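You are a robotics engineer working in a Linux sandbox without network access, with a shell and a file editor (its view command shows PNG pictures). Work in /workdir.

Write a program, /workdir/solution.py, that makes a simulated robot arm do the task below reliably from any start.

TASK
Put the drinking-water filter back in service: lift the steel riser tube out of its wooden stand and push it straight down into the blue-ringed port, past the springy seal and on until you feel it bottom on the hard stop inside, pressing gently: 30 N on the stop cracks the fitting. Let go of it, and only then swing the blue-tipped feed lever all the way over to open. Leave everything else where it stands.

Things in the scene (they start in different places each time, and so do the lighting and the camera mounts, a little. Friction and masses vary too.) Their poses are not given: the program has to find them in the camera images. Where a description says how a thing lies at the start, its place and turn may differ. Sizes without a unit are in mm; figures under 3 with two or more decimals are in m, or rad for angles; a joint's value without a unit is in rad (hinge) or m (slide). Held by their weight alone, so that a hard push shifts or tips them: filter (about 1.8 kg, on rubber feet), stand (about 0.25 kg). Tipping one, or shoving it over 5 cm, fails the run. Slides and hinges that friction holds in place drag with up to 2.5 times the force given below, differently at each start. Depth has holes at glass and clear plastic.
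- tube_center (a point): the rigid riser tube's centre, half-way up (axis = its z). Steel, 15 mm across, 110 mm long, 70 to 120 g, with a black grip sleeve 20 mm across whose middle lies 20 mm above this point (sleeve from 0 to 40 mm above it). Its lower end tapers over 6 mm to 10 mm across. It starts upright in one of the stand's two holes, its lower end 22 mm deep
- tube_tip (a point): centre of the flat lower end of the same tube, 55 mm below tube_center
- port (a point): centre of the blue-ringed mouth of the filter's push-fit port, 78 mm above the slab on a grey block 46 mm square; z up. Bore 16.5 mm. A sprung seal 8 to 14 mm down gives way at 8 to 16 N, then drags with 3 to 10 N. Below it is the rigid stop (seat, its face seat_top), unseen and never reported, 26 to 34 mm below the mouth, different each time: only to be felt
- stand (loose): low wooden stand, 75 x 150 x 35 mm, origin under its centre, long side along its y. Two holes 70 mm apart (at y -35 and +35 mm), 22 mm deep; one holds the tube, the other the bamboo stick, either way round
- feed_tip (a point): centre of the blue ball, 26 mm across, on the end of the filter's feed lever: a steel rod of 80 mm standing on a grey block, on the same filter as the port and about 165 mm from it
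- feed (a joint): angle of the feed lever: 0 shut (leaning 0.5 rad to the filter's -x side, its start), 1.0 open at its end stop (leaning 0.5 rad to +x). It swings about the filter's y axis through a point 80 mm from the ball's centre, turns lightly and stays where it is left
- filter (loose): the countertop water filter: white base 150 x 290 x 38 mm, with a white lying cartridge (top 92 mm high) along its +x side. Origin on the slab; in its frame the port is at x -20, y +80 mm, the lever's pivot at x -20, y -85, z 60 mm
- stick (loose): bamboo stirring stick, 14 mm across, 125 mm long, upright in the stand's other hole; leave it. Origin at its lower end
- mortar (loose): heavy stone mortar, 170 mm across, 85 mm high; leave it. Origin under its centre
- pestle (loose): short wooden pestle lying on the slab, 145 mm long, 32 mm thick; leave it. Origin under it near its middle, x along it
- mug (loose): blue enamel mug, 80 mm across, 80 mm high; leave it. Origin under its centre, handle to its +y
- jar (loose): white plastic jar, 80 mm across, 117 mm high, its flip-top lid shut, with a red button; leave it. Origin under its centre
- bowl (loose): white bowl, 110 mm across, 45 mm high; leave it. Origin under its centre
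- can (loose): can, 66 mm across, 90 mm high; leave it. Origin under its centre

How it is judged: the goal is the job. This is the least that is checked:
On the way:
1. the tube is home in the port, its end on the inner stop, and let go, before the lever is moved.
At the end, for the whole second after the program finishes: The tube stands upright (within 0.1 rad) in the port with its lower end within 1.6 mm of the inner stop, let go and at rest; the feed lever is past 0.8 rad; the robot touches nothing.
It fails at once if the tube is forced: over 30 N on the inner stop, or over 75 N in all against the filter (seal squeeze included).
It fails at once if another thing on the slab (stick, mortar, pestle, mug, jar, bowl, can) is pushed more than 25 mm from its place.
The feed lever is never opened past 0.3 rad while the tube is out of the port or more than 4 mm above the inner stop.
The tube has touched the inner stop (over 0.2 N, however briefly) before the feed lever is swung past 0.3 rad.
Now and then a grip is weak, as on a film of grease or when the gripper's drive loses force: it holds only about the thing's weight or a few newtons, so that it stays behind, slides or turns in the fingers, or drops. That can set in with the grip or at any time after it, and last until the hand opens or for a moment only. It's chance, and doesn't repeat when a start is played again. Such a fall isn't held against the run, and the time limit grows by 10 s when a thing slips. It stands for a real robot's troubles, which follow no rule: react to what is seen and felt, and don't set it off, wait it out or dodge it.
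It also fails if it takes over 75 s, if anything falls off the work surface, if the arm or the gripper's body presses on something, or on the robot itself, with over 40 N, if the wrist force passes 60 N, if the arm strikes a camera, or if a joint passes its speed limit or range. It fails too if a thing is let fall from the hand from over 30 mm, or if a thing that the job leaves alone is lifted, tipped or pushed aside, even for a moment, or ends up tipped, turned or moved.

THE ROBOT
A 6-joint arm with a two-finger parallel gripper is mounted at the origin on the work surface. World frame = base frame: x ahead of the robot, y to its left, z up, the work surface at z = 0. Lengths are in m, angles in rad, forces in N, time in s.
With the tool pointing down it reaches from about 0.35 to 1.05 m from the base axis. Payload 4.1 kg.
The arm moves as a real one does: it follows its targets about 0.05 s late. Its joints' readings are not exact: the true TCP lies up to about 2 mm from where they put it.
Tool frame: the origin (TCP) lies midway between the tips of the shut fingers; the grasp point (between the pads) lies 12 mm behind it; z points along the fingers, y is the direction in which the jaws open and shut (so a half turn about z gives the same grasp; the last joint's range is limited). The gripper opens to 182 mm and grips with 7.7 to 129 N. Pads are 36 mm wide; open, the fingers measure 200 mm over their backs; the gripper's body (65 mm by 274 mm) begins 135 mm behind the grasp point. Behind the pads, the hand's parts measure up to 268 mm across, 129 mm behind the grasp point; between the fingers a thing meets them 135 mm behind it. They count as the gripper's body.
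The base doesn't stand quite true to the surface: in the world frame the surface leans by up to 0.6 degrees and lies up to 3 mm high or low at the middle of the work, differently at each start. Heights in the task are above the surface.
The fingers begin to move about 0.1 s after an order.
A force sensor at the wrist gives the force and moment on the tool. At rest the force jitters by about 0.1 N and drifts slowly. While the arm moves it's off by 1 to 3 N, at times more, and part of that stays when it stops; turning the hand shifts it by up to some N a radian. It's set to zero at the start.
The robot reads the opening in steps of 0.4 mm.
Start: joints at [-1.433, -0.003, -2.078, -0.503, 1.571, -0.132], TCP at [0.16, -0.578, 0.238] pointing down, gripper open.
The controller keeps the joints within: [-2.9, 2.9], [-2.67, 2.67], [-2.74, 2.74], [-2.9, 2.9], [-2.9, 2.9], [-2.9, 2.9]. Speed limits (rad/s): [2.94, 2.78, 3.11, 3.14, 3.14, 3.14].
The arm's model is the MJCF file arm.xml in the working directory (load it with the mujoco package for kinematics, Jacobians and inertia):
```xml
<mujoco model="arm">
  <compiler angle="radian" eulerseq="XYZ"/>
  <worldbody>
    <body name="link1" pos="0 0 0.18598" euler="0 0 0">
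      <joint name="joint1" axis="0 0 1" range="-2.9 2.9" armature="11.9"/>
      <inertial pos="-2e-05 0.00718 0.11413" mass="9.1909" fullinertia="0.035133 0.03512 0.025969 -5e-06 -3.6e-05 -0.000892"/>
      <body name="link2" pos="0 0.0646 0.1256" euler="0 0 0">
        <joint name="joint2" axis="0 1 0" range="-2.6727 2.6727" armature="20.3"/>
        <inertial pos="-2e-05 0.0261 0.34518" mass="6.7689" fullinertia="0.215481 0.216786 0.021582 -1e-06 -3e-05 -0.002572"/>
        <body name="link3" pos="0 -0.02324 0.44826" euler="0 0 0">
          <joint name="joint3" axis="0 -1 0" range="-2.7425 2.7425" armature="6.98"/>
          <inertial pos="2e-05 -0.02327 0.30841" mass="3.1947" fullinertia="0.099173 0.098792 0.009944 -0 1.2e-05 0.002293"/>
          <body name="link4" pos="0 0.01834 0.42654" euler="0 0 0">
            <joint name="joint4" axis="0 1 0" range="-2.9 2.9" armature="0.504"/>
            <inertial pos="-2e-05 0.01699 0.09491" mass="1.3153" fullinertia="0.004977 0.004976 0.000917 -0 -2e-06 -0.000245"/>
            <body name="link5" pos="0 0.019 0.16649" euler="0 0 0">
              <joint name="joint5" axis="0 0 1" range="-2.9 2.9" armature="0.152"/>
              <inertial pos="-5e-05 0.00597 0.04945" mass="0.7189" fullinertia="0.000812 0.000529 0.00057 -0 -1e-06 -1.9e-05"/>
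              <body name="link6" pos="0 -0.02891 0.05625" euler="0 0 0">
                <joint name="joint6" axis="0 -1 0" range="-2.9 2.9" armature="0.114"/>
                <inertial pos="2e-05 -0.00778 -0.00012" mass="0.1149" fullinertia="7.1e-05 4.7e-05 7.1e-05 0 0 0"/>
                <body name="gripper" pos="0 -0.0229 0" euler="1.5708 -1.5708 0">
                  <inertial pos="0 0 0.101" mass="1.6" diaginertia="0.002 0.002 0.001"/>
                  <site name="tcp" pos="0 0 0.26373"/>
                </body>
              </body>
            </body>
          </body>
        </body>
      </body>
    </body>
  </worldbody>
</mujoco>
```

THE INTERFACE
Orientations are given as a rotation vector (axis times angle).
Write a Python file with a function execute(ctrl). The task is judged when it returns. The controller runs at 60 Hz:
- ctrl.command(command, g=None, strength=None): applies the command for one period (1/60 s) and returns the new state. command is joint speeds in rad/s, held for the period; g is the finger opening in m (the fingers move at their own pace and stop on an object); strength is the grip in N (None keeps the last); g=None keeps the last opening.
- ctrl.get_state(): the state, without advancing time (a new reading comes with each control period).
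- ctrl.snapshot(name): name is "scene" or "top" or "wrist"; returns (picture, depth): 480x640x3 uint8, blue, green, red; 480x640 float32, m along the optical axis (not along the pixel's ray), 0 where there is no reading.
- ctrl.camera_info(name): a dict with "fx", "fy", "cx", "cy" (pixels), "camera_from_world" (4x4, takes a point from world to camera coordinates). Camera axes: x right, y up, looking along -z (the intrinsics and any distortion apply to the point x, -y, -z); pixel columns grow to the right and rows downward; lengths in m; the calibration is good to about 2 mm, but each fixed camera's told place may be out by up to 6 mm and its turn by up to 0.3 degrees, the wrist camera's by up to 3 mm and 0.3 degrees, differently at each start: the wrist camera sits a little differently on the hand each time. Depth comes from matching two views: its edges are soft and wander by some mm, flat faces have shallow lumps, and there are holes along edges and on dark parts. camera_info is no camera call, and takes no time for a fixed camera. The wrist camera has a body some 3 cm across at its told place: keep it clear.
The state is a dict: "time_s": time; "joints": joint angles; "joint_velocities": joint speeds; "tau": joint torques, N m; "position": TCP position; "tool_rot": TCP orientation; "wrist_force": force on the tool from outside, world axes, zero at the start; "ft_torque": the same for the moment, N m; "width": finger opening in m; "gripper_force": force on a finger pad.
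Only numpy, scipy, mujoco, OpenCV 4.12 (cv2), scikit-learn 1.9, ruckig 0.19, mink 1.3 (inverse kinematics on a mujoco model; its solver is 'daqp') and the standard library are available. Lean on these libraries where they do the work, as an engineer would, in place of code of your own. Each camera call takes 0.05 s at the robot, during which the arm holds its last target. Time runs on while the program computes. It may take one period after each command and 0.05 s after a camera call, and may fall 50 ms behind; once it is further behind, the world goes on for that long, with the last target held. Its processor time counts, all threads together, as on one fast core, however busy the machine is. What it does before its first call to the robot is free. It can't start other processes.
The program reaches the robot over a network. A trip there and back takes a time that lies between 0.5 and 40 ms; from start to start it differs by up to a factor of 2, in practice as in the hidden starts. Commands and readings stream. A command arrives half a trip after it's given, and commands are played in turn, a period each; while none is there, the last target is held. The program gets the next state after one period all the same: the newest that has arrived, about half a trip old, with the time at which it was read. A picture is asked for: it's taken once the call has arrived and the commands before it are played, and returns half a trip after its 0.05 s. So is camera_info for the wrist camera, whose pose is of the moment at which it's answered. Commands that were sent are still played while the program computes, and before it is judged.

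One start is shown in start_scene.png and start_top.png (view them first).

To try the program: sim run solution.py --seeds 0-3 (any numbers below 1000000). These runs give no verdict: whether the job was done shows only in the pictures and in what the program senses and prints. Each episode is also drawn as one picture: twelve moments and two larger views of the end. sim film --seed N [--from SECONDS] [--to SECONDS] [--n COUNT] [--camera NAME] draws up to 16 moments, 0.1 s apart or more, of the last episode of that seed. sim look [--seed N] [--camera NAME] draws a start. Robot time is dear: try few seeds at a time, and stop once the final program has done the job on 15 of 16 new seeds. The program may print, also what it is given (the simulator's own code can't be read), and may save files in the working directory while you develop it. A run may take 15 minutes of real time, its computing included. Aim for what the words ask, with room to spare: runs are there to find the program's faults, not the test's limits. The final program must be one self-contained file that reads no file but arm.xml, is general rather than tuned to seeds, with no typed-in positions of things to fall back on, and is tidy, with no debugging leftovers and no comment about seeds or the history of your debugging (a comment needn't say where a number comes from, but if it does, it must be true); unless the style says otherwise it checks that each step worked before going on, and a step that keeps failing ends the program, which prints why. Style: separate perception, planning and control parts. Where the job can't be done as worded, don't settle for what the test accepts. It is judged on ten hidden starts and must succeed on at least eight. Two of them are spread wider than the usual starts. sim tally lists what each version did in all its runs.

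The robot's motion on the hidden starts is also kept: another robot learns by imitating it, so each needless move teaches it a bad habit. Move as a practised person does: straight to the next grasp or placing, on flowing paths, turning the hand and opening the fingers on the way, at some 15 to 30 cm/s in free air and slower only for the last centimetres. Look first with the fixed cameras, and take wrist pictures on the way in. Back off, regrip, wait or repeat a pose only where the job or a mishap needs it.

View /workdir/start_scene.png

View /workdir/start_top.png

```bash
cd /workdir; ls -la; cat arm.xml; sim --help; sim run --help; nproc; python -V
```

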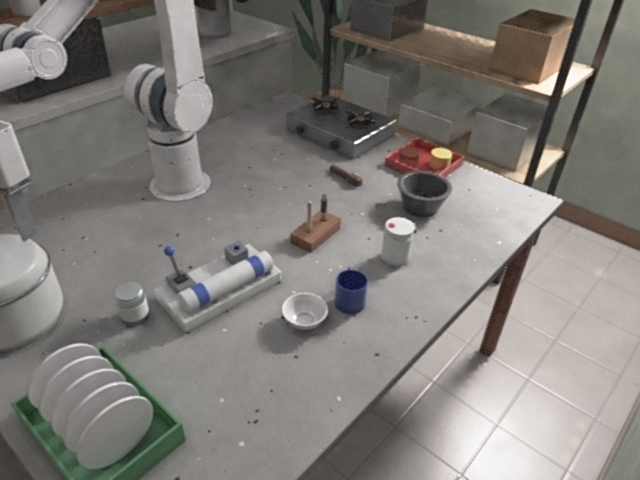

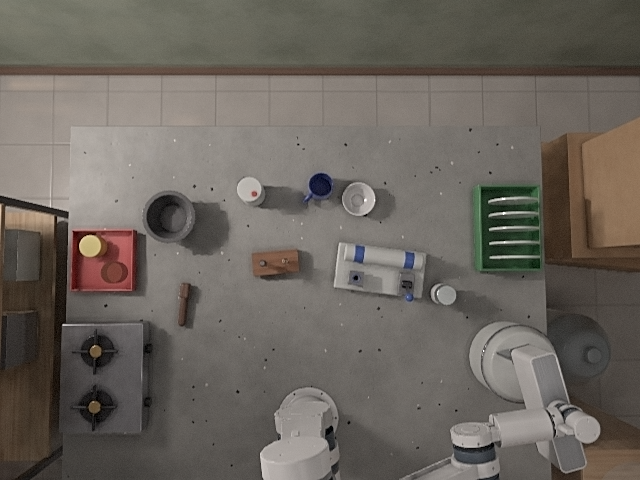

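```text
total 820
drwxr-xr-x  3 agent agent   4096 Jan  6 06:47 .
drwxr-xr-x 23 root  root    4096 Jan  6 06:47 ..
-rw-r--r--  1 agent agent   2097 Jan  1  1970 arm.xml
drwxr-xr-x  2 agent agent   4096 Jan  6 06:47 pics
-rw-r--r--  1 agent agent 420361 Jan  1  1970 start_scene.png
-rw-r--r--  1 agent agent 400336 Jan  1  1970 start_top.png
<mujoco model="arm">
  <compiler angle="radian" eulerseq="XYZ"/>
  <worldbody>
    <body name="link1" pos="0 0 0.18598" euler="0 0 0">
      <joint name="joint1" axis="0 0 1" range="-2.9 2.9" armature="11.9"/>
      <inertial pos="-2e-05 0.00718 0.11413" mass="9.1909" fullinertia="0.035133 0.03512 0.025969 -5e-06 -3.6e-05 -0.000892"/>
      <body name="link2" pos="0 0.0646 0.1256" euler="0 0 0">
        <joint name="joint2" axis="0 1 0" range="-2.6727 2.6727" armature="20.3"/>
        <inertial pos="-2e-05 0.0261 0.34518" mass="6.7689" fullinertia="0.215481 0.216786 0.021582 -1e-06 -3e-05 -0.002572"/>
        <body name="link3" pos="0 -0.02324 0.44826" euler="0 0 0">
          <joint name="joint3" axis="0 -1 0" range="-2.7425 2.7425" armature="6.98"/>
          <inertial pos="2e-05 -0.02327 0.30841" mass="3.1947" fullinertia="0.099173 0.098792 0.009944 -0 1.2e-05 0.002293"/>
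          <body name="link4" pos="0 0.01834 0.42654" euler="0 0 0">
            <joint name="joint4" axis="0 1 0" range="-2.9 2.9" armature="0.504"/>
            <inertial pos="-2e-05 0.01699 0.09491" mass="1.3153" fullinertia="0.004977 0.004976 0.000917 -0 -2e-06 -0.000245"/>
            <body name="link5" pos="0 0.019 0.16649" euler="0 0 0">
              <joint name="joint5" axis="0 0 1" range="-2.9 2.9" armature="0.152"/>
              <inertial pos="-5e-05 0.00597 0.04945" mass="0.7189" fullinertia="0.000812 0.000529 0.00057 -0 -1e-06 -1.9e-05"/>
              <body name="link6" pos="0 -0.02891 0.05625" euler="0 0 0">
                <joint name="joint6" axis="0 -1 0" range="-2.9 2.9" armature="0.114"/>
                <inertial pos="2e-05 -0.00778 -0.00012" mass="0.1149" fullinertia="7.1e-05 4.7e-05 7.1e-05 0 0 0"/>
                <body name="gripper" pos="0 -0.0229 0" euler="1.5708 -1.5708 0">
                  <inertial pos="0 0 0.101" mass="1.6" diaginertia="0.002 0.002 0.001"/>
                  <site name="tcp" pos="0 0 0.26373"/>
                </body>
              </body>
            </body>
          </body>
        </body>
      </body>
    </body>
  </worldbody>
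</mujoco>usage: sim [-h] {run,look,film,tally} ...

positional arguments:
  {run,look,film,tally}

options:
  -h, --help            show this help message and exit
usage: sim run [-h] [--seeds SEEDS] [--film] program

positional arguments:
  program

options:
  -h, --help     show this help message and exit
  --seeds SEEDS
  --film
4
Python 3.13.15
```

```bash
cd /workdir; sim look --help; sim film --help; sim tally; for s in 0 1 2; do sim look --seed $s --camera top; done; sim look --seed 0 --camera wrist; ls pics
```

```text
usage: sim look [-h] [--seed SEED] [--camera CAMERA]

options:
  -h, --help       show this help message and exit
  --seed SEED
  --camera CAMERA
usage: sim film [-h] [--seed SEED] [--from START] [--to STOP] [--n N]
                [--camera CAMERA]

options:
  -h, --help       show this help message and exit
  --seed SEED
  --from START
  --to STOP
  --n N
  --camera CAMERA
no runs yet
picture: /workdir/pics/look_1.png
picture: /workdir/pics/look_2.png
picture: /workdir/pics/look_3.png
picture: /workdir/pics/look_4.png
look_1.png
look_2.png
look_3.png
look_4.png
```

View /workdir/pics/look_1.png

View /workdir/pics/look_2.png

View /workdir/pics/look_3.png

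View /workdir/pics/look_4.png

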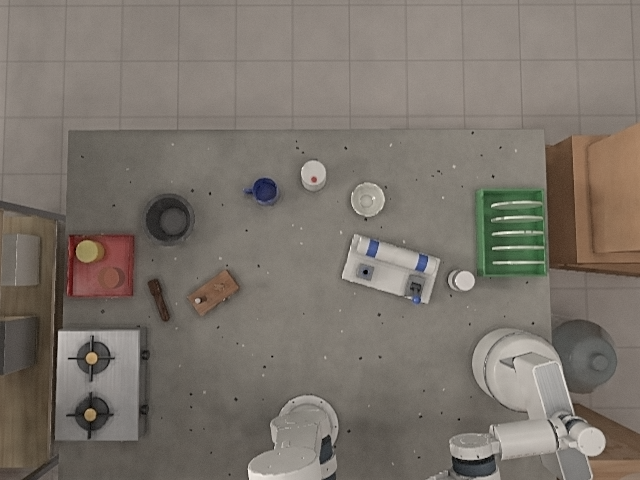

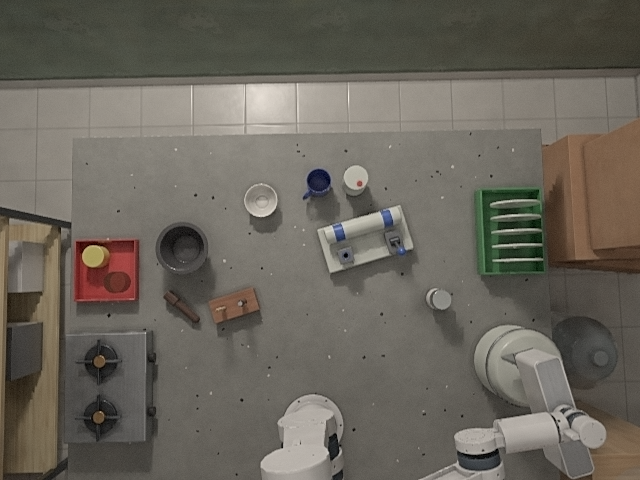

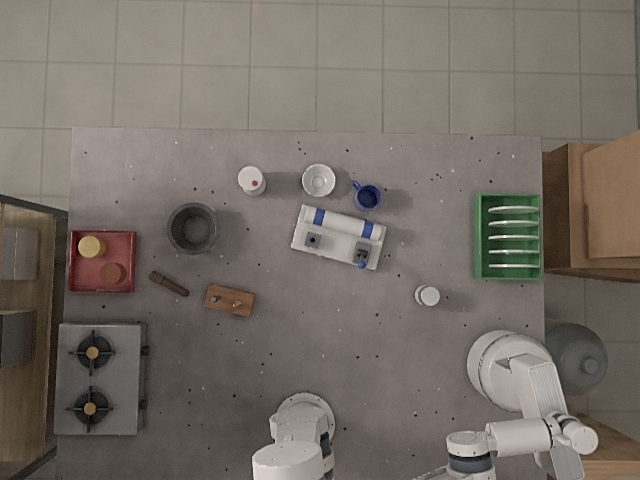

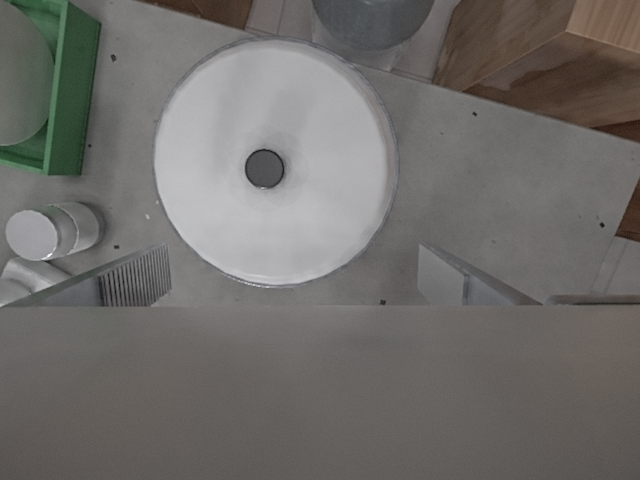

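```bash
cd /workdir; mkdir -p dev data; cat > dev/grab.py <<'E'
import numpy as np, pickle, time, os
def execute(ctrl):
    out={}
    s=ctrl.get_state(); out['state']=s
    for n in ('top','scene','wrist'):
        im,d=ctrl.snapshot(n); out[n]=(im,d,ctrl.camera_info(n))
        print(n,ctrl.get_state()['time_s'])
    print(s)
    for n in ('top','scene','wrist'): print(out[n][2])
    k=len([f for f in os.listdir('/workdir/data') if f.startswith('g')])
    pickle.dump(out,open(f'/workdir/data/g{k}_{time.time_ns()%100000}.pkl','wb'))
E
sim run dev/grab.py --seeds 0; ls data pics
```

```text
seed 0: ran (1.47 s)
  peaks (forces smoothed over 0.04 s; joint_speed as a share of its limit): {'wrist_N': 0.03, 'joint_speed': 0.0}
  printed:
    top 0.0583
    scene 0.1083
    wrist 0.175
    {'time_s': 0.0, 'joints': array([-1.43251847, -0.00296788, -2.07831991, -0.50315686,  1.57079677,
           -0.13155126]), 'joint_velocities': array([ 0.00120339, -0.00058329, -0.0022908 , -0.00182263, -0.00223114,
           -0.00013665]), 'tau': array([-5.02242279e-02, -3.96861684e+01,  3.73479142e+01, -6.49416457e+00,
            1.06574173e-02,  9.73781942e-03]), 'position': array([ 0.15987363, -0.57783551,  0.2377894 ]), 'tool_rot': array([-2.49926622e+00,  1.90186103e+00,  1.55796922e-03]), 'wrist_force': array([0., 0., 0.]), 'ft_torque': array([-7.44216301e-05, -1.04713611e-03,  6.33423524e-04]), 'gripper_force': 0.0, 'width': 0.181972}
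    {'fx': 491.82619820739114, 'fy': 491.82619820739114, 'cx': 316.6016384579149, 'cy': 239.0551796319336, 'camera_from_world': array([[-0.00735662, -0.99996349, -0.00434763, -0.02616883],
           [ 0.99790768, -0.00762064,  0.06420429, -0.60707727],
           [-0.06423508, -0.00386621,  0.99792731, -1.58952288],
           [ 0.        ,  0.        ,  0.        ,  1.        ]])}
    {'fx': 534.2158557185373, 'fy': 534.2158557185373, 'cx': 311.9225803158078, 'cy': 240.41179621548127, 'camera_from_world': array([[ 0.73793117,  0.67485412,  0.00543216, -0.42461457],
           [-0.42600585,  0.45955062,  0.77931524,  0.18006255],
           [ 0.52342774, -0.57739514,  0.62660853, -1.77392803],
           [ 0.        ,  0.        ,  0.        ,  1.        ]])}
    {'fx': 340.8047553075814, 'fy': 340.8047553075814, 'cx': 319.00264804669814, 'cy': 234.99620016292025, 'camera_from_world': array([[-9.63962888e-01, -2.66035025e-01, -9.56968465e-04,
            -1.78052102e-02],
           [ 2.61429738e-01, -9.46597100e-01, -1.88701942e-01,
            -5.63746406e-01],
           [ 4.92954623e-02, -1.82151849e-01,  9.82033941e-01,
            -5.99190175e-01],
           [ 0.00000000e+00,  0.00000000e+00,  0.00000000e+00,
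             1.00000000e+00]])}
1 run
data:
g0_27569.pkl

pics:
look_1.png
look_2.png
look_3.png
look_4.png
```

```bash
cd /workdir; sim run dev/grab.py --seeds 1-7 | grep -E "^seed"; ls -tr data; cat > dev/v1.py <<'E'
import pickle,glob,numpy as np,cv2
from scipy.spatial.transform import Rotation as R
def cloud(d,info):
    v,u=np.mgrid[:480,:640]
    p=np.stack([(u-info['cx'])/info['fx']*d,-(v-info['cy'])/info['fy']*d,-d],-1)
    T=np.linalg.inv(info['camera_from_world'])
    return p@T[:3,:3].T+T[:3,3]
if __name__=='__main__':
  for f in sorted(glob.glob('data/g*')):
    o=pickle.load(open(f,'rb'))
    s=o['state'];T=np.eye(4);T[:3,:3]=R.from_rotvec(s['tool_rot']).as_matrix();T[:3,3]=s['position']
    print(f,np.round(np.linalg.inv(T)@np.linalg.inv(o['wrist'][2]['camera_from_world']),4)[:3].tolist(), o['wrist'][2]['fx'],o['wrist'][2].keys())
    print(np.linalg.inv(o['top'][2]['camera_from_world'])[:3,3],np.linalg.inv(o['scene'][2]['camera_from_world'])[:3,3], s['position'])
  o=pickle.load(open(sorted(glob.glob('data/g*'))[0],'rb'))
  rows=[]
  for n,(x0,y0) in (('top',(170,190)),('scene',(130,150))):
    im,d,info=o[n];P=cloud(d,info)
    z=cv2.applyColorMap(np.clip((P[...,2]+.02)/.18*255,0,255).astype(np.uint8),cv2.COLORMAP_TURBO);z[d==0]=0
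    for a in (im,z): rows.append(cv2.resize(a[y0:y0+(130 if n=='top' else 170),x0:x0+300],None,fx=3,fy=3,interpolation=cv2.INTER_NEAREST))
  cv2.imwrite('pics/a.png',np.vstack(rows))
E
python dev/v1.py
```

View /workdir/pics/a.png

```text
seed 1: ran (1.47 s)
seed 2: ran (1.47 s)
seed 3: ran (1.47 s)
seed 4: ran (1.47 s)
seed 5: ran (1.47 s)
seed 6: ran (1.46 s)
seed 7: ran (1.47 s)
g0_27569.pkl
g1_65421.pkl
g2_13044.pkl
g3_86110.pkl
g4_18032.pkl
g5_57803.pkl
g6_44410.pkl
g7_74196.pkl
data/g0_27569.pkl [[-0.0006, 0.9823, 0.1873, 0.0668], [1.0, 0.0004, 0.0009, 0.0186], [0.0008, 0.1873, -0.9823, -0.2443]] 340.8047553075814 dict_keys(['fx', 'fy', 'cx', 'cy', 'camera_from_world'])
[ 0.50351143 -0.03693962  1.62509147] [ 1.31856717 -0.82045239  0.97353952] [ 0.15987363 -0.57783551  0.2377894 ]
data/g1_65421.pkl [[-0.0005, 0.9823, 0.1873, 0.0668], [1.0, 0.0004, 0.0009, 0.0187], [0.0008, 0.1873, -0.9823, -0.2444]] 340.8047553075814 dict_keys(['fx', 'fy', 'cx', 'cy', 'camera_from_world'])
[ 0.4931975  -0.0126193   1.65037886] [ 1.33541579 -0.81412352  0.95549612] [ 0.15989993 -0.57781668  0.23776591]
data/g2_13044.pkl [[-0.0005, 0.9823, 0.1873, 0.0668], [1.0, 0.0004, 0.0008, 0.0187], [0.0008, 0.1873, -0.9823, -0.2444]] 340.8047553075814 dict_keys(['fx', 'fy', 'cx', 'cy', 'camera_from_world'])
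[ 0.49845792 -0.01673882  1.64490089] [ 1.32934121 -0.83817942  0.93287462] [ 0.15988297 -0.57782152  0.23776092]
data/g3_86110.pkl [[-0.0005, 0.9823, 0.1873, 0.0668], [1.0, 0.0004, 0.0008, 0.0187], [0.0007, 0.1873, -0.9823, -0.2444]] 340.8047553075814 dict_keys(['fx', 'fy', 'cx', 'cy', 'camera_from_world'])
[ 0.4938211  -0.02191001  1.64648077] [ 1.32736079 -0.82707905  0.96513076] [ 0.15990635 -0.57780627  0.23775386]
data/g4_18032.pkl [[-0.0005, 0.9823, 0.1873, 0.0668], [1.0, 0.0004, 0.0008, 0.0187], [0.0008, 0.1873, -0.9823, -0.2444]] 340.8047553075814 dict_keys(['fx', 'fy', 'cx', 'cy', 'camera_from_world'])
[ 0.49706078 -0.02706208  1.64885591] [ 1.33925355 -0.79761477  0.96255275] [ 0.15988785 -0.57781285  0.23775683]
data/g5_57803.pkl [[-0.0006, 0.9823, 0.1874, 0.0668], [1.0, 0.0004, 0.0009, 0.0187], [0.0008, 0.1874, -0.9823, -0.2443]] 340.8047553075814 dict_keys(['fx', 'fy', 'cx', 'cy', 'camera_from_world'])
[ 0.49690683 -0.02043375  1.63314073] [ 1.32501081 -0.83618311  0.95482323] [ 0.15989898 -0.57782573  0.23778203]
data/g6_44410.pkl [[-0.0005, 0.9823, 0.1873, 0.0668], [1.0, 0.0003, 0.0009, 0.0186], [0.0008, 0.1873, -0.9823, -0.2443]] 340.8047553075814 dict_keys(['fx', 'fy', 'cx', 'cy', 'camera_from_world'])
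[ 0.5351494  -0.03519589  1.63911835] [ 1.32722812 -0.82423162  0.96425631] [ 0.15985831 -0.57782672  0.23777698]
data/g7_74196.pkl [[-0.0005, 0.9823, 0.1873, 0.0668], [1.0, 0.0004, 0.0008, 0.0187], [0.0008, 0.1873, -0.9823, -0.2444]] 340.8047553075814 dict_keys(['fx', 'fy', 'cx', 'cy', 'camera_from_world'])
[ 0.47630792 -0.03970914  1.62770792] [ 1.30632769 -0.83808135  0.93569145] [ 0.15988329 -0.57782767  0.2377646 ]
```

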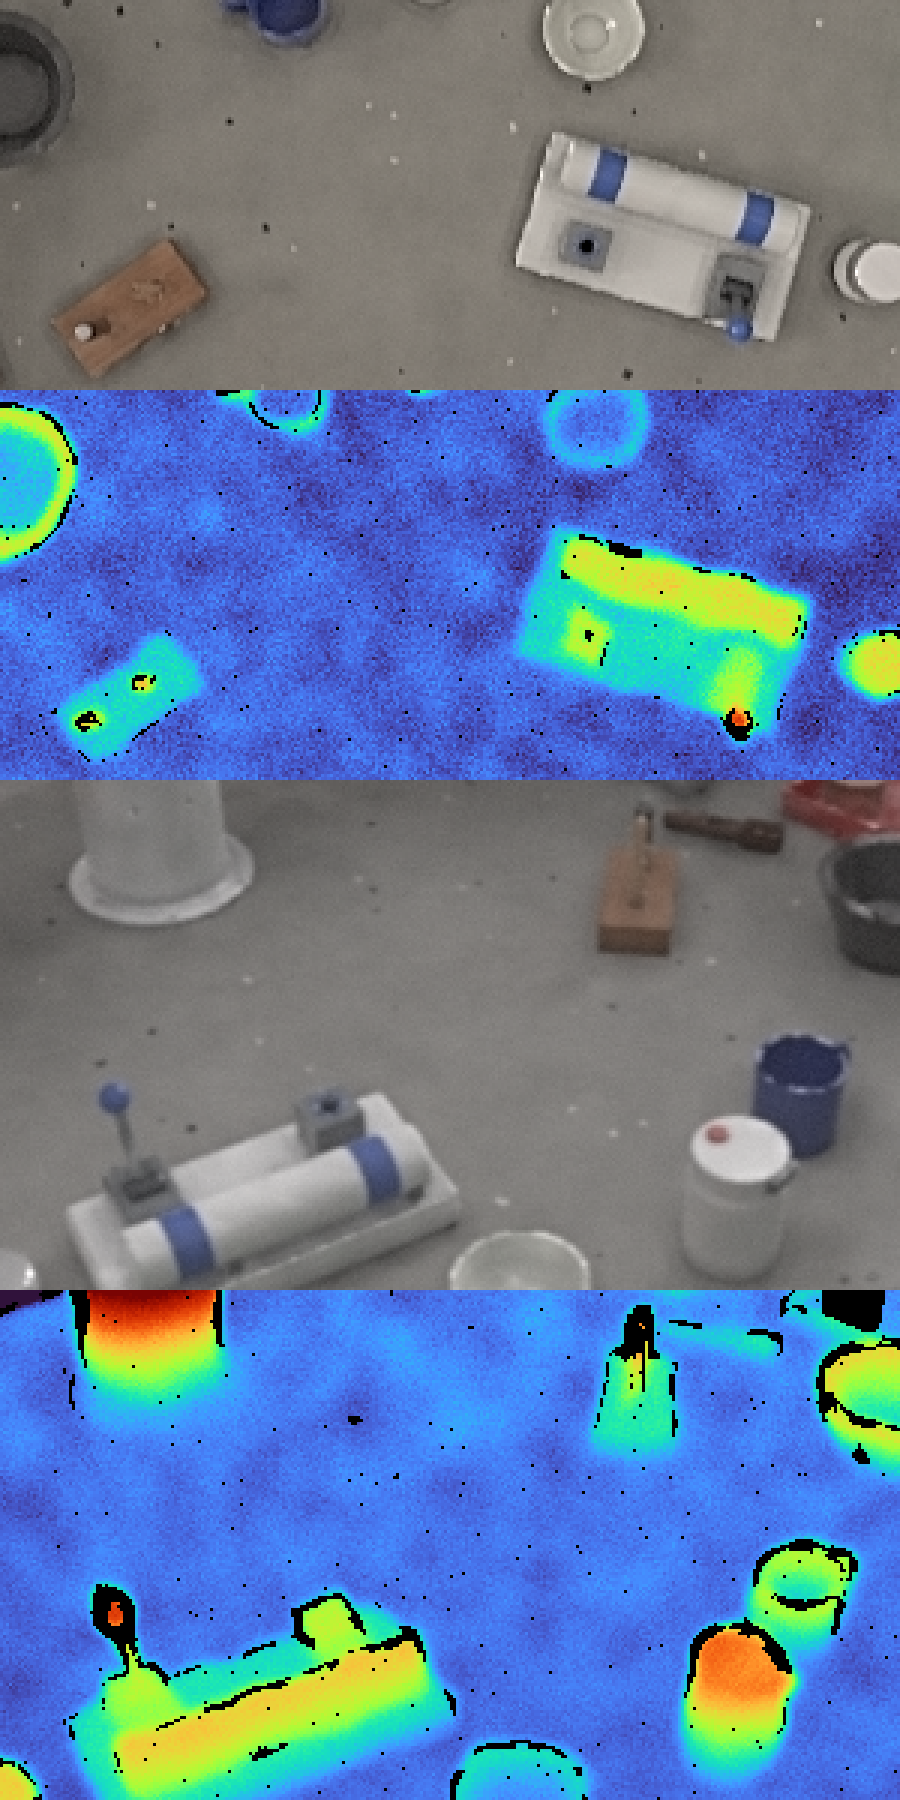

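```bash
cd /workdir; cat > dev/v2.py <<'E'
import pickle,glob,numpy as np,cv2
os_=[pickle.load(open(f,'rb')) for f in sorted(glob.glob('data/g*'))]
def grid(ims,c): return np.vstack([np.hstack(ims[i:i+c]) for i in range(0,len(ims),c)])
cv2.imwrite('pics/a.png',grid([cv2.resize(o['top'][0][150:350,130:500],None,fx=2,fy=2,interpolation=cv2.INTER_CUBIC) for o in os_],2))
cv2.imwrite('pics/b.png',grid([cv2.resize(o['scene'][0][140:340,110:480],None,fx=2,fy=2,interpolation=cv2.INTER_CUBIC) for o in os_],2))
ims=[]
for o in os_:
    im,d,_=o['wrist']
    z=cv2.applyColorMap(np.clip((d-.1)/.3*255,0,255).astype(np.uint8),cv2.COLORMAP_TURBO);z[d==0]=0
    ims+= [im[200:340],z[200:340]]
cv2.imwrite('pics/c.png',grid(ims,2))
E
python dev/v2.py
```

View /workdir/pics/a.png

View /workdir/pics/b.png

View /workdir/pics/c.png

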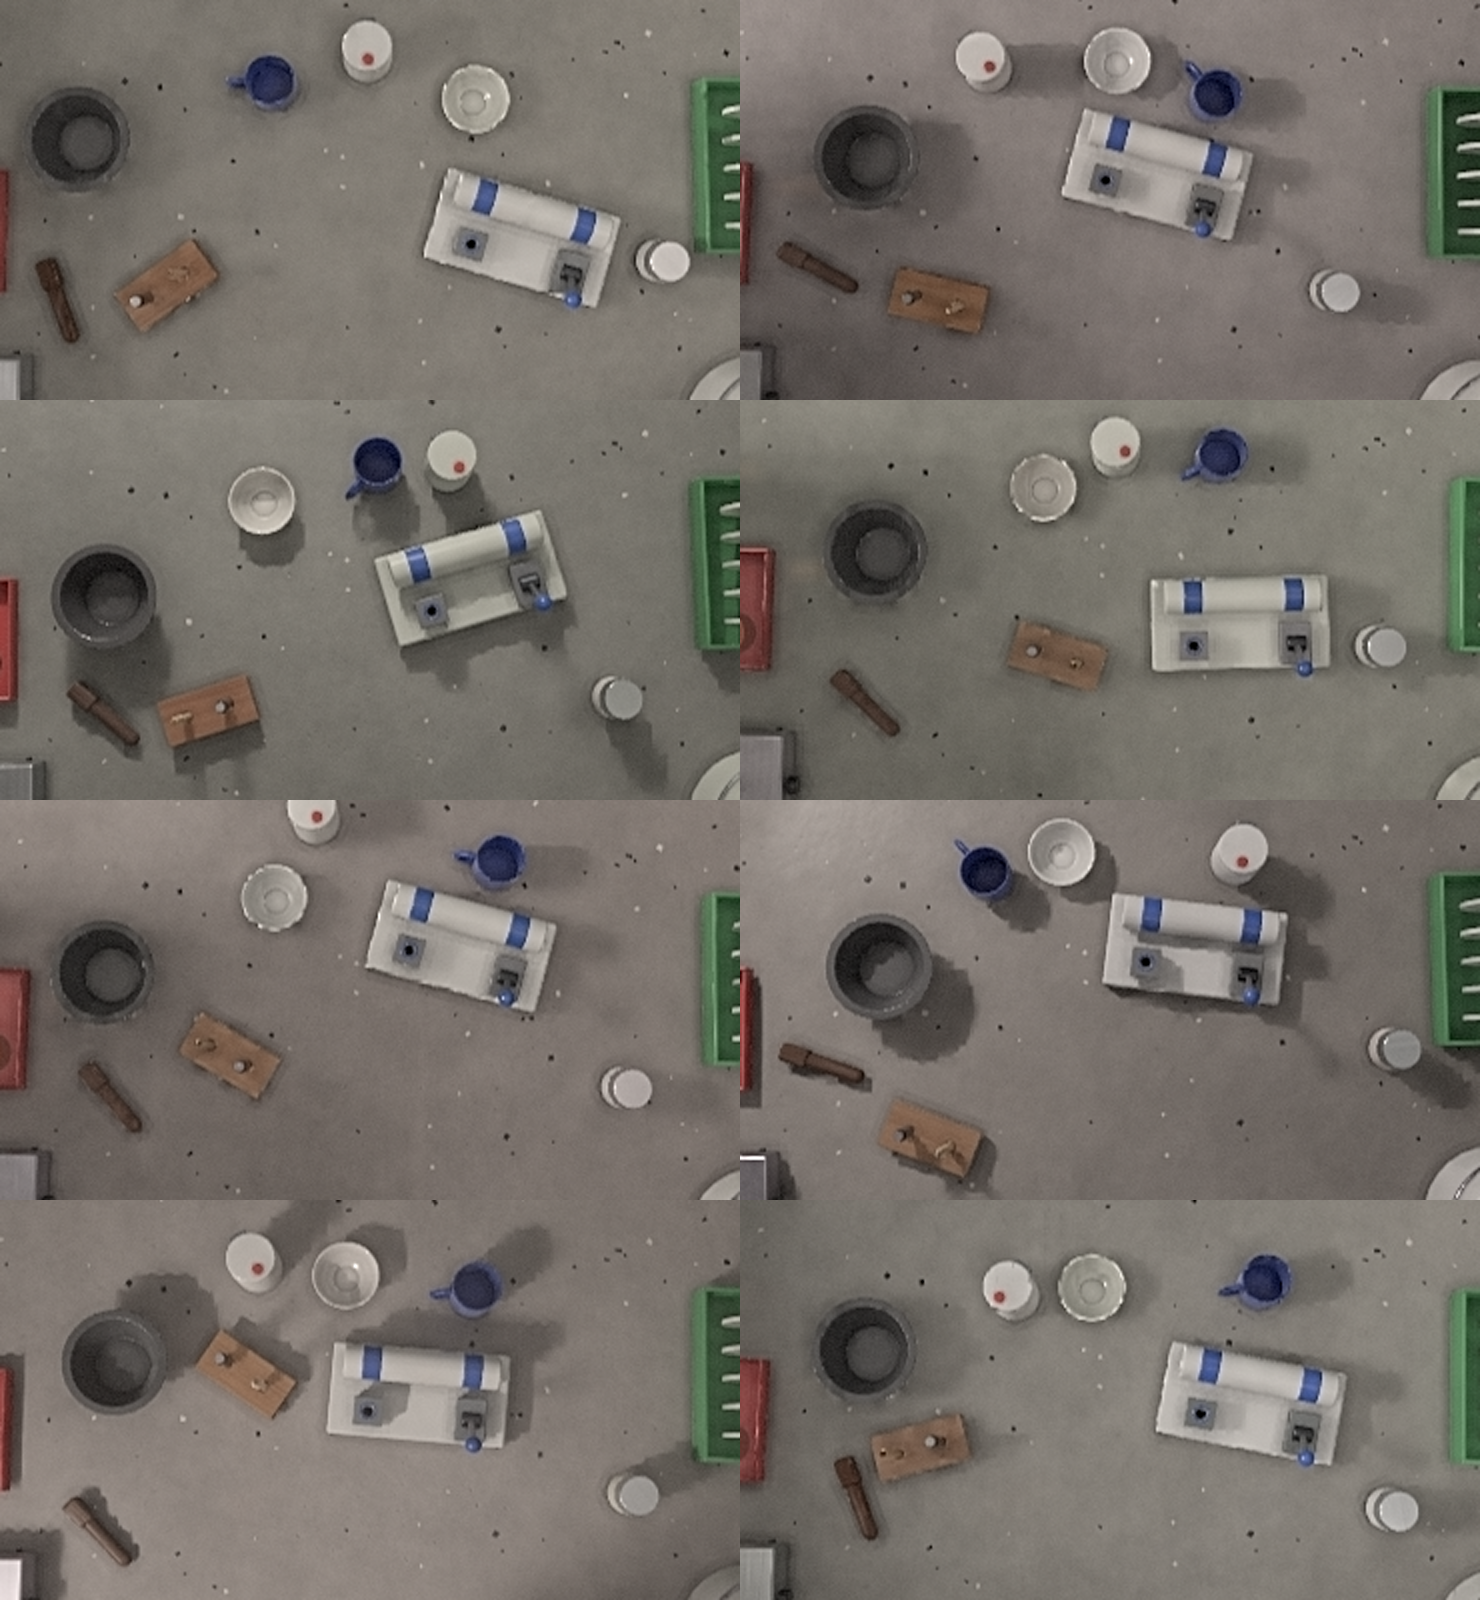

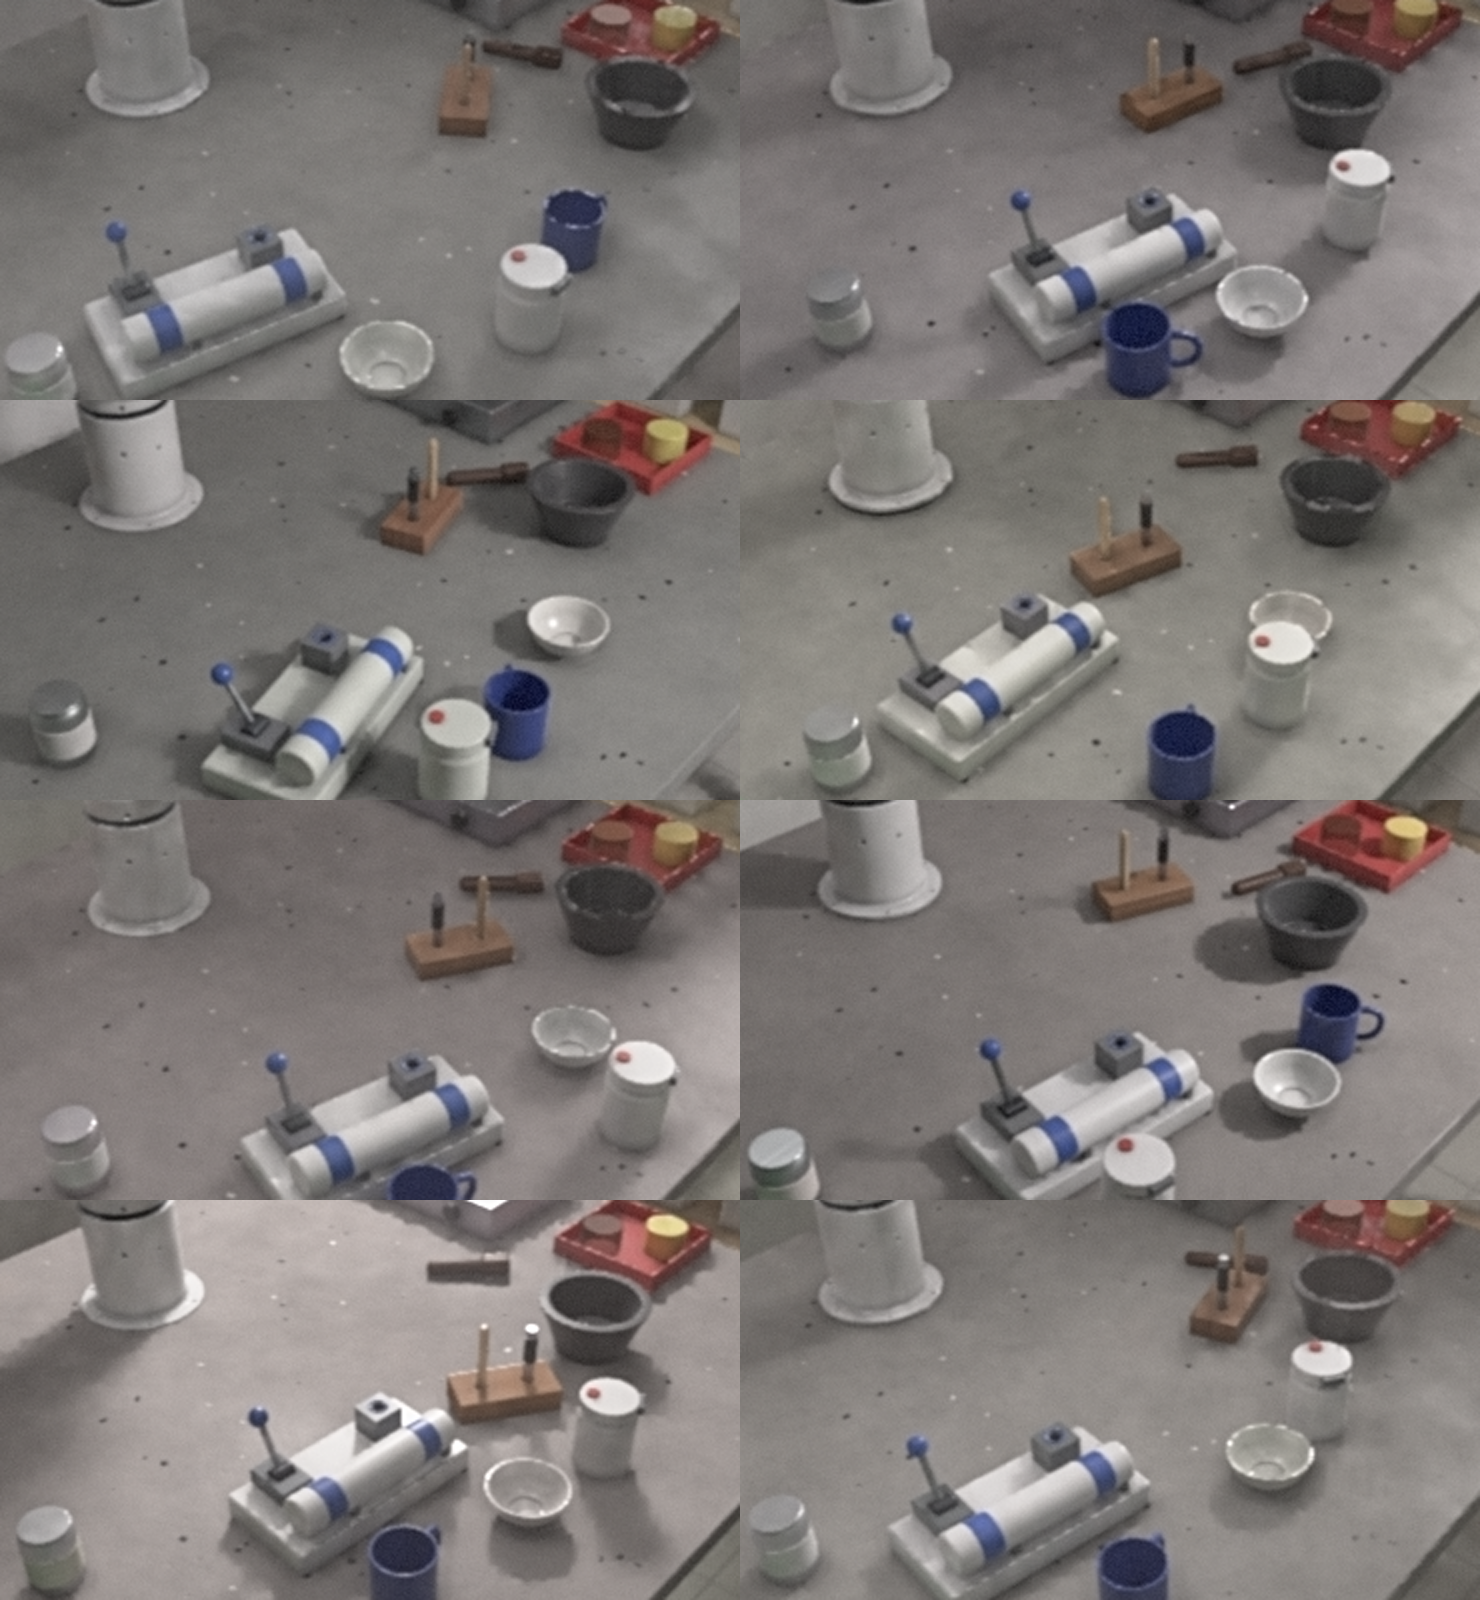

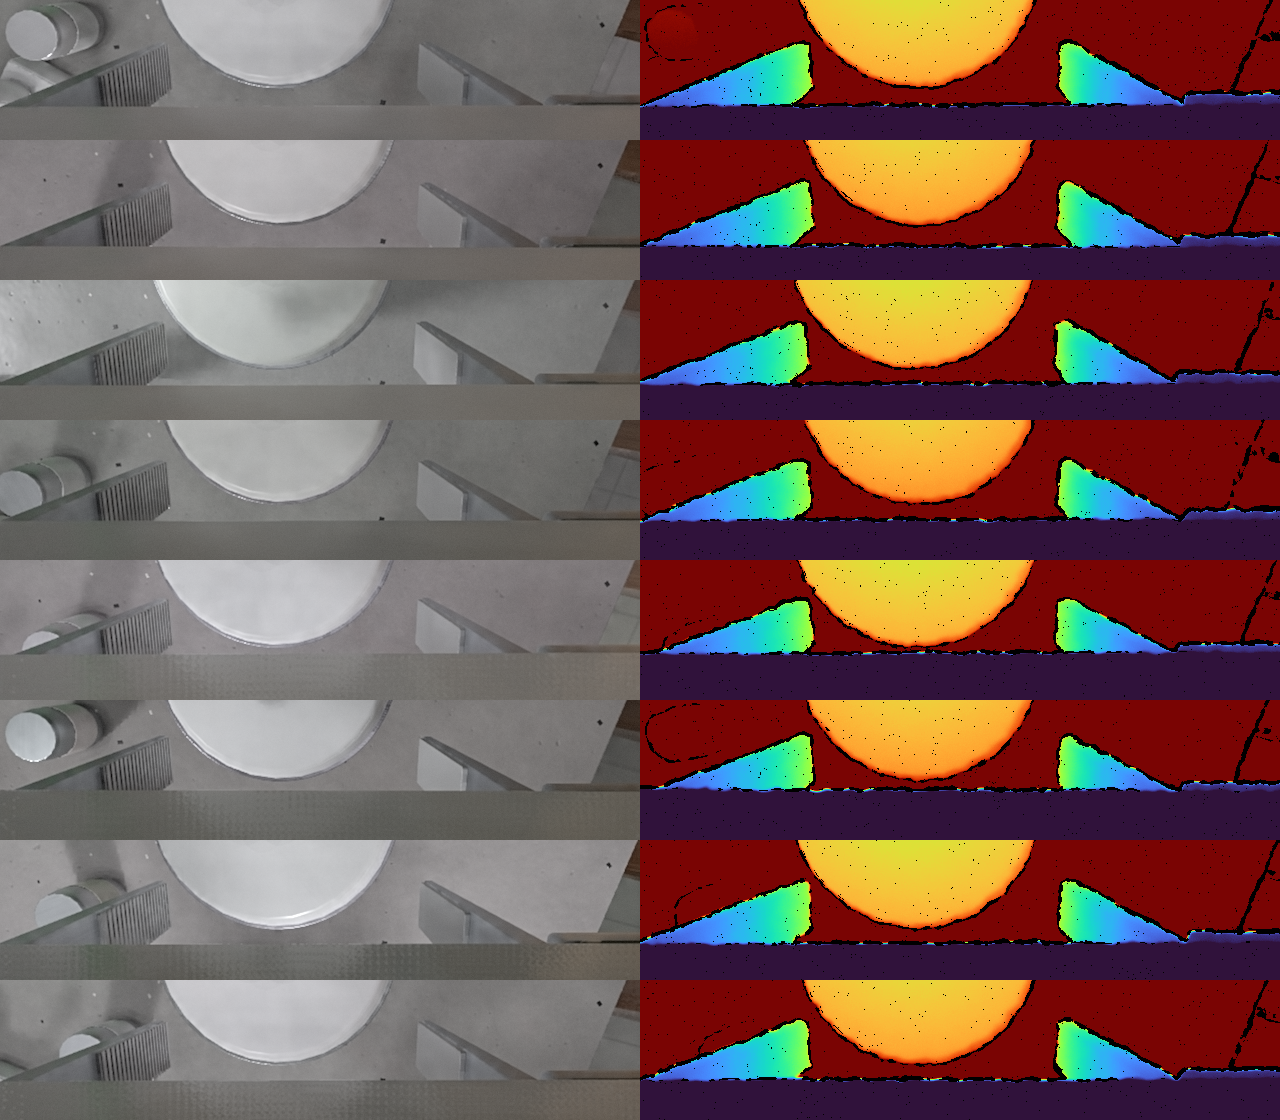

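```bash
cd /workdir; cat > dev/v3.py <<'E'
import pickle,glob,numpy as np,cv2,sys
sys.path.insert(0,'dev')
from v1 import *
ims=[]
for f in sorted(glob.glob('data/g*')):
    o=pickle.load(open(f,'rb'))
    s=o['state'];Rm=R.from_rotvec(s['tool_rot']).as_matrix()
    im,d,info=o['wrist'];P=(cloud(d,info)-s['position'])@Rm
    ok=cv2.erode((d>0).astype(np.uint8),np.ones((3,3)))>0
    r=[]
    for sg in (-1,1):
        m=ok&(abs(P[...,0])<.012)&(abs(P[...,1]*sg-.091)<.015)&(P[...,2]>-.035)&(P[...,2]<-.008)
        m2=ok&(abs(P[...,0])<.014)&(abs(P[...,1]*sg-.091)<.015)&(P[...,2]>-.09)&(P[...,2]<-.05)
        m3=(d>0)&(abs(P[...,1]*sg-.091)<.015)&(P[...,2]>-.07)&(P[...,2]<-.01)&(abs(P[...,0])<.04)
        m4=(d>0)&(abs(P[...,1]*sg-.091)<.015)&(P[...,2]>-.07)&(P[...,2]<.02)&(abs(P[...,0])<.01)
        r+=[np.median(P[m][:,1]),np.median(P[m2][:,1]),np.percentile(P[m3][:,0],95),np.percentile(P[m4][:,2],98)]
    print(np.round(np.array(r)*1000,1))
    m=(d>0)&(P[...,2]<.02)
    Q=P[m]*1000
    c=np.zeros((300,1300,3),np.uint8)
    for q in Q[::1]:
        a=int(400+q[1]*3);b=int(270+q[2]*2)
        if 0<=a<800 and 0<=b<300:c[b,a]=255
        a=int(1050+q[0]*3)
        if 800<=a<1300 and 0<=b<300:c[b,a]=(0,255,0) if q[1]>0 else (0,0,255)
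    ims.append(c)
    # table plane
    for n in ('top','scene','wrist'):
        im,d,info=o[n];P=cloud(d,info)[d>0]
        P=P[(abs(P[:,2])<.02)&(P[:,0]>.1)&(P[:,0]<.9)&(abs(P[:,1])<(.5 if n!='wrist' else .75))]
        for i in range(3):
            A=np.c_[P[:,0]-.5,P[:,1],np.ones(len(P))];c=np.linalg.lstsq(A,P[:,2],rcond=None)[0];e=A@c-P[:,2];P=P[abs(e)<2.5*e.std()]
        print('   ',n,np.round(c*1000,1),round(e.std()*1000,1))
cv2.imwrite('pics/a.png',np.vstack(ims[:4]))
E
python dev/v3.py
```

View /workdir/pics/a.png

```text
[-90.1 -90.1  15.8  -5.2  91.5  91.5  15.9  -3.4]
    top [ 0.2  5.6 -0.1] 4.9
    scene [-4.5  9.2  5.1] 3.4
    wrist [1.4 7.3 6. ] 1.9
[-89.7 -90.4  15.4  -5.9  91.   91.   15.3  -0.5]
    top [3.9 7.3 2.1] 5.0
    scene [-0.9 11.3  3.5] 3.6
    wrist [-5.   3.5 -3.9] 1.7
[-92.9 -93.4  15.5  -5.5  89.1  88.8  16.5  -2.5]
    top [-11.2   3.9   4.1] 5.0
    scene [-8.4  2.1  2.4] 3.5
    wrist [-13.4  -0.3   0.3] 1.3
[-91.2 -91.7  17.2  -4.6  90.8  91.3  16.9  -1.3]
    top [10.5 -0.1 -5.6] 5.2
    scene [10.3  0.4 -1.4] 3.5
    wrist [ 8.8  2.8 -4.2] 2.1
[-91.  -91.   17.8   0.6  90.4  91.   19.1   2. ]
    top [-5.2 -0.7  6.2] 4.9
    scene [-9.5 -2.  10.5] 3.4
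    wrist [-9.3 -2.4  0.3] 1.5
[-90.2 -90.3  19.8   0.3  91.9  91.9  19.5   6. ]
    top [0.1 9.7 2.7] 4.9
    scene [-2.7  6.   0. ] 3.4
    wrist [-1.2  6.3 -4.3] 2.6
[-91.2 -91.6  16.2  -5.1  92.5  92.8  17.3  -3.4]
    top [-6.   0.1  2.1] 4.9
    scene [-5.6  4.9  9.4] 3.4
    wrist [-10.2   1.7   0.3] 1.6
[-91.  -91.6  16.7  -4.7  89.8  90.1  17.3  -1.6]
    top [10.2  8.1  1. ] 4.9
    scene [ 1.1 10.9  8. ] 3.3
    wrist [-1.4  8.4  2.1] 1.8
```

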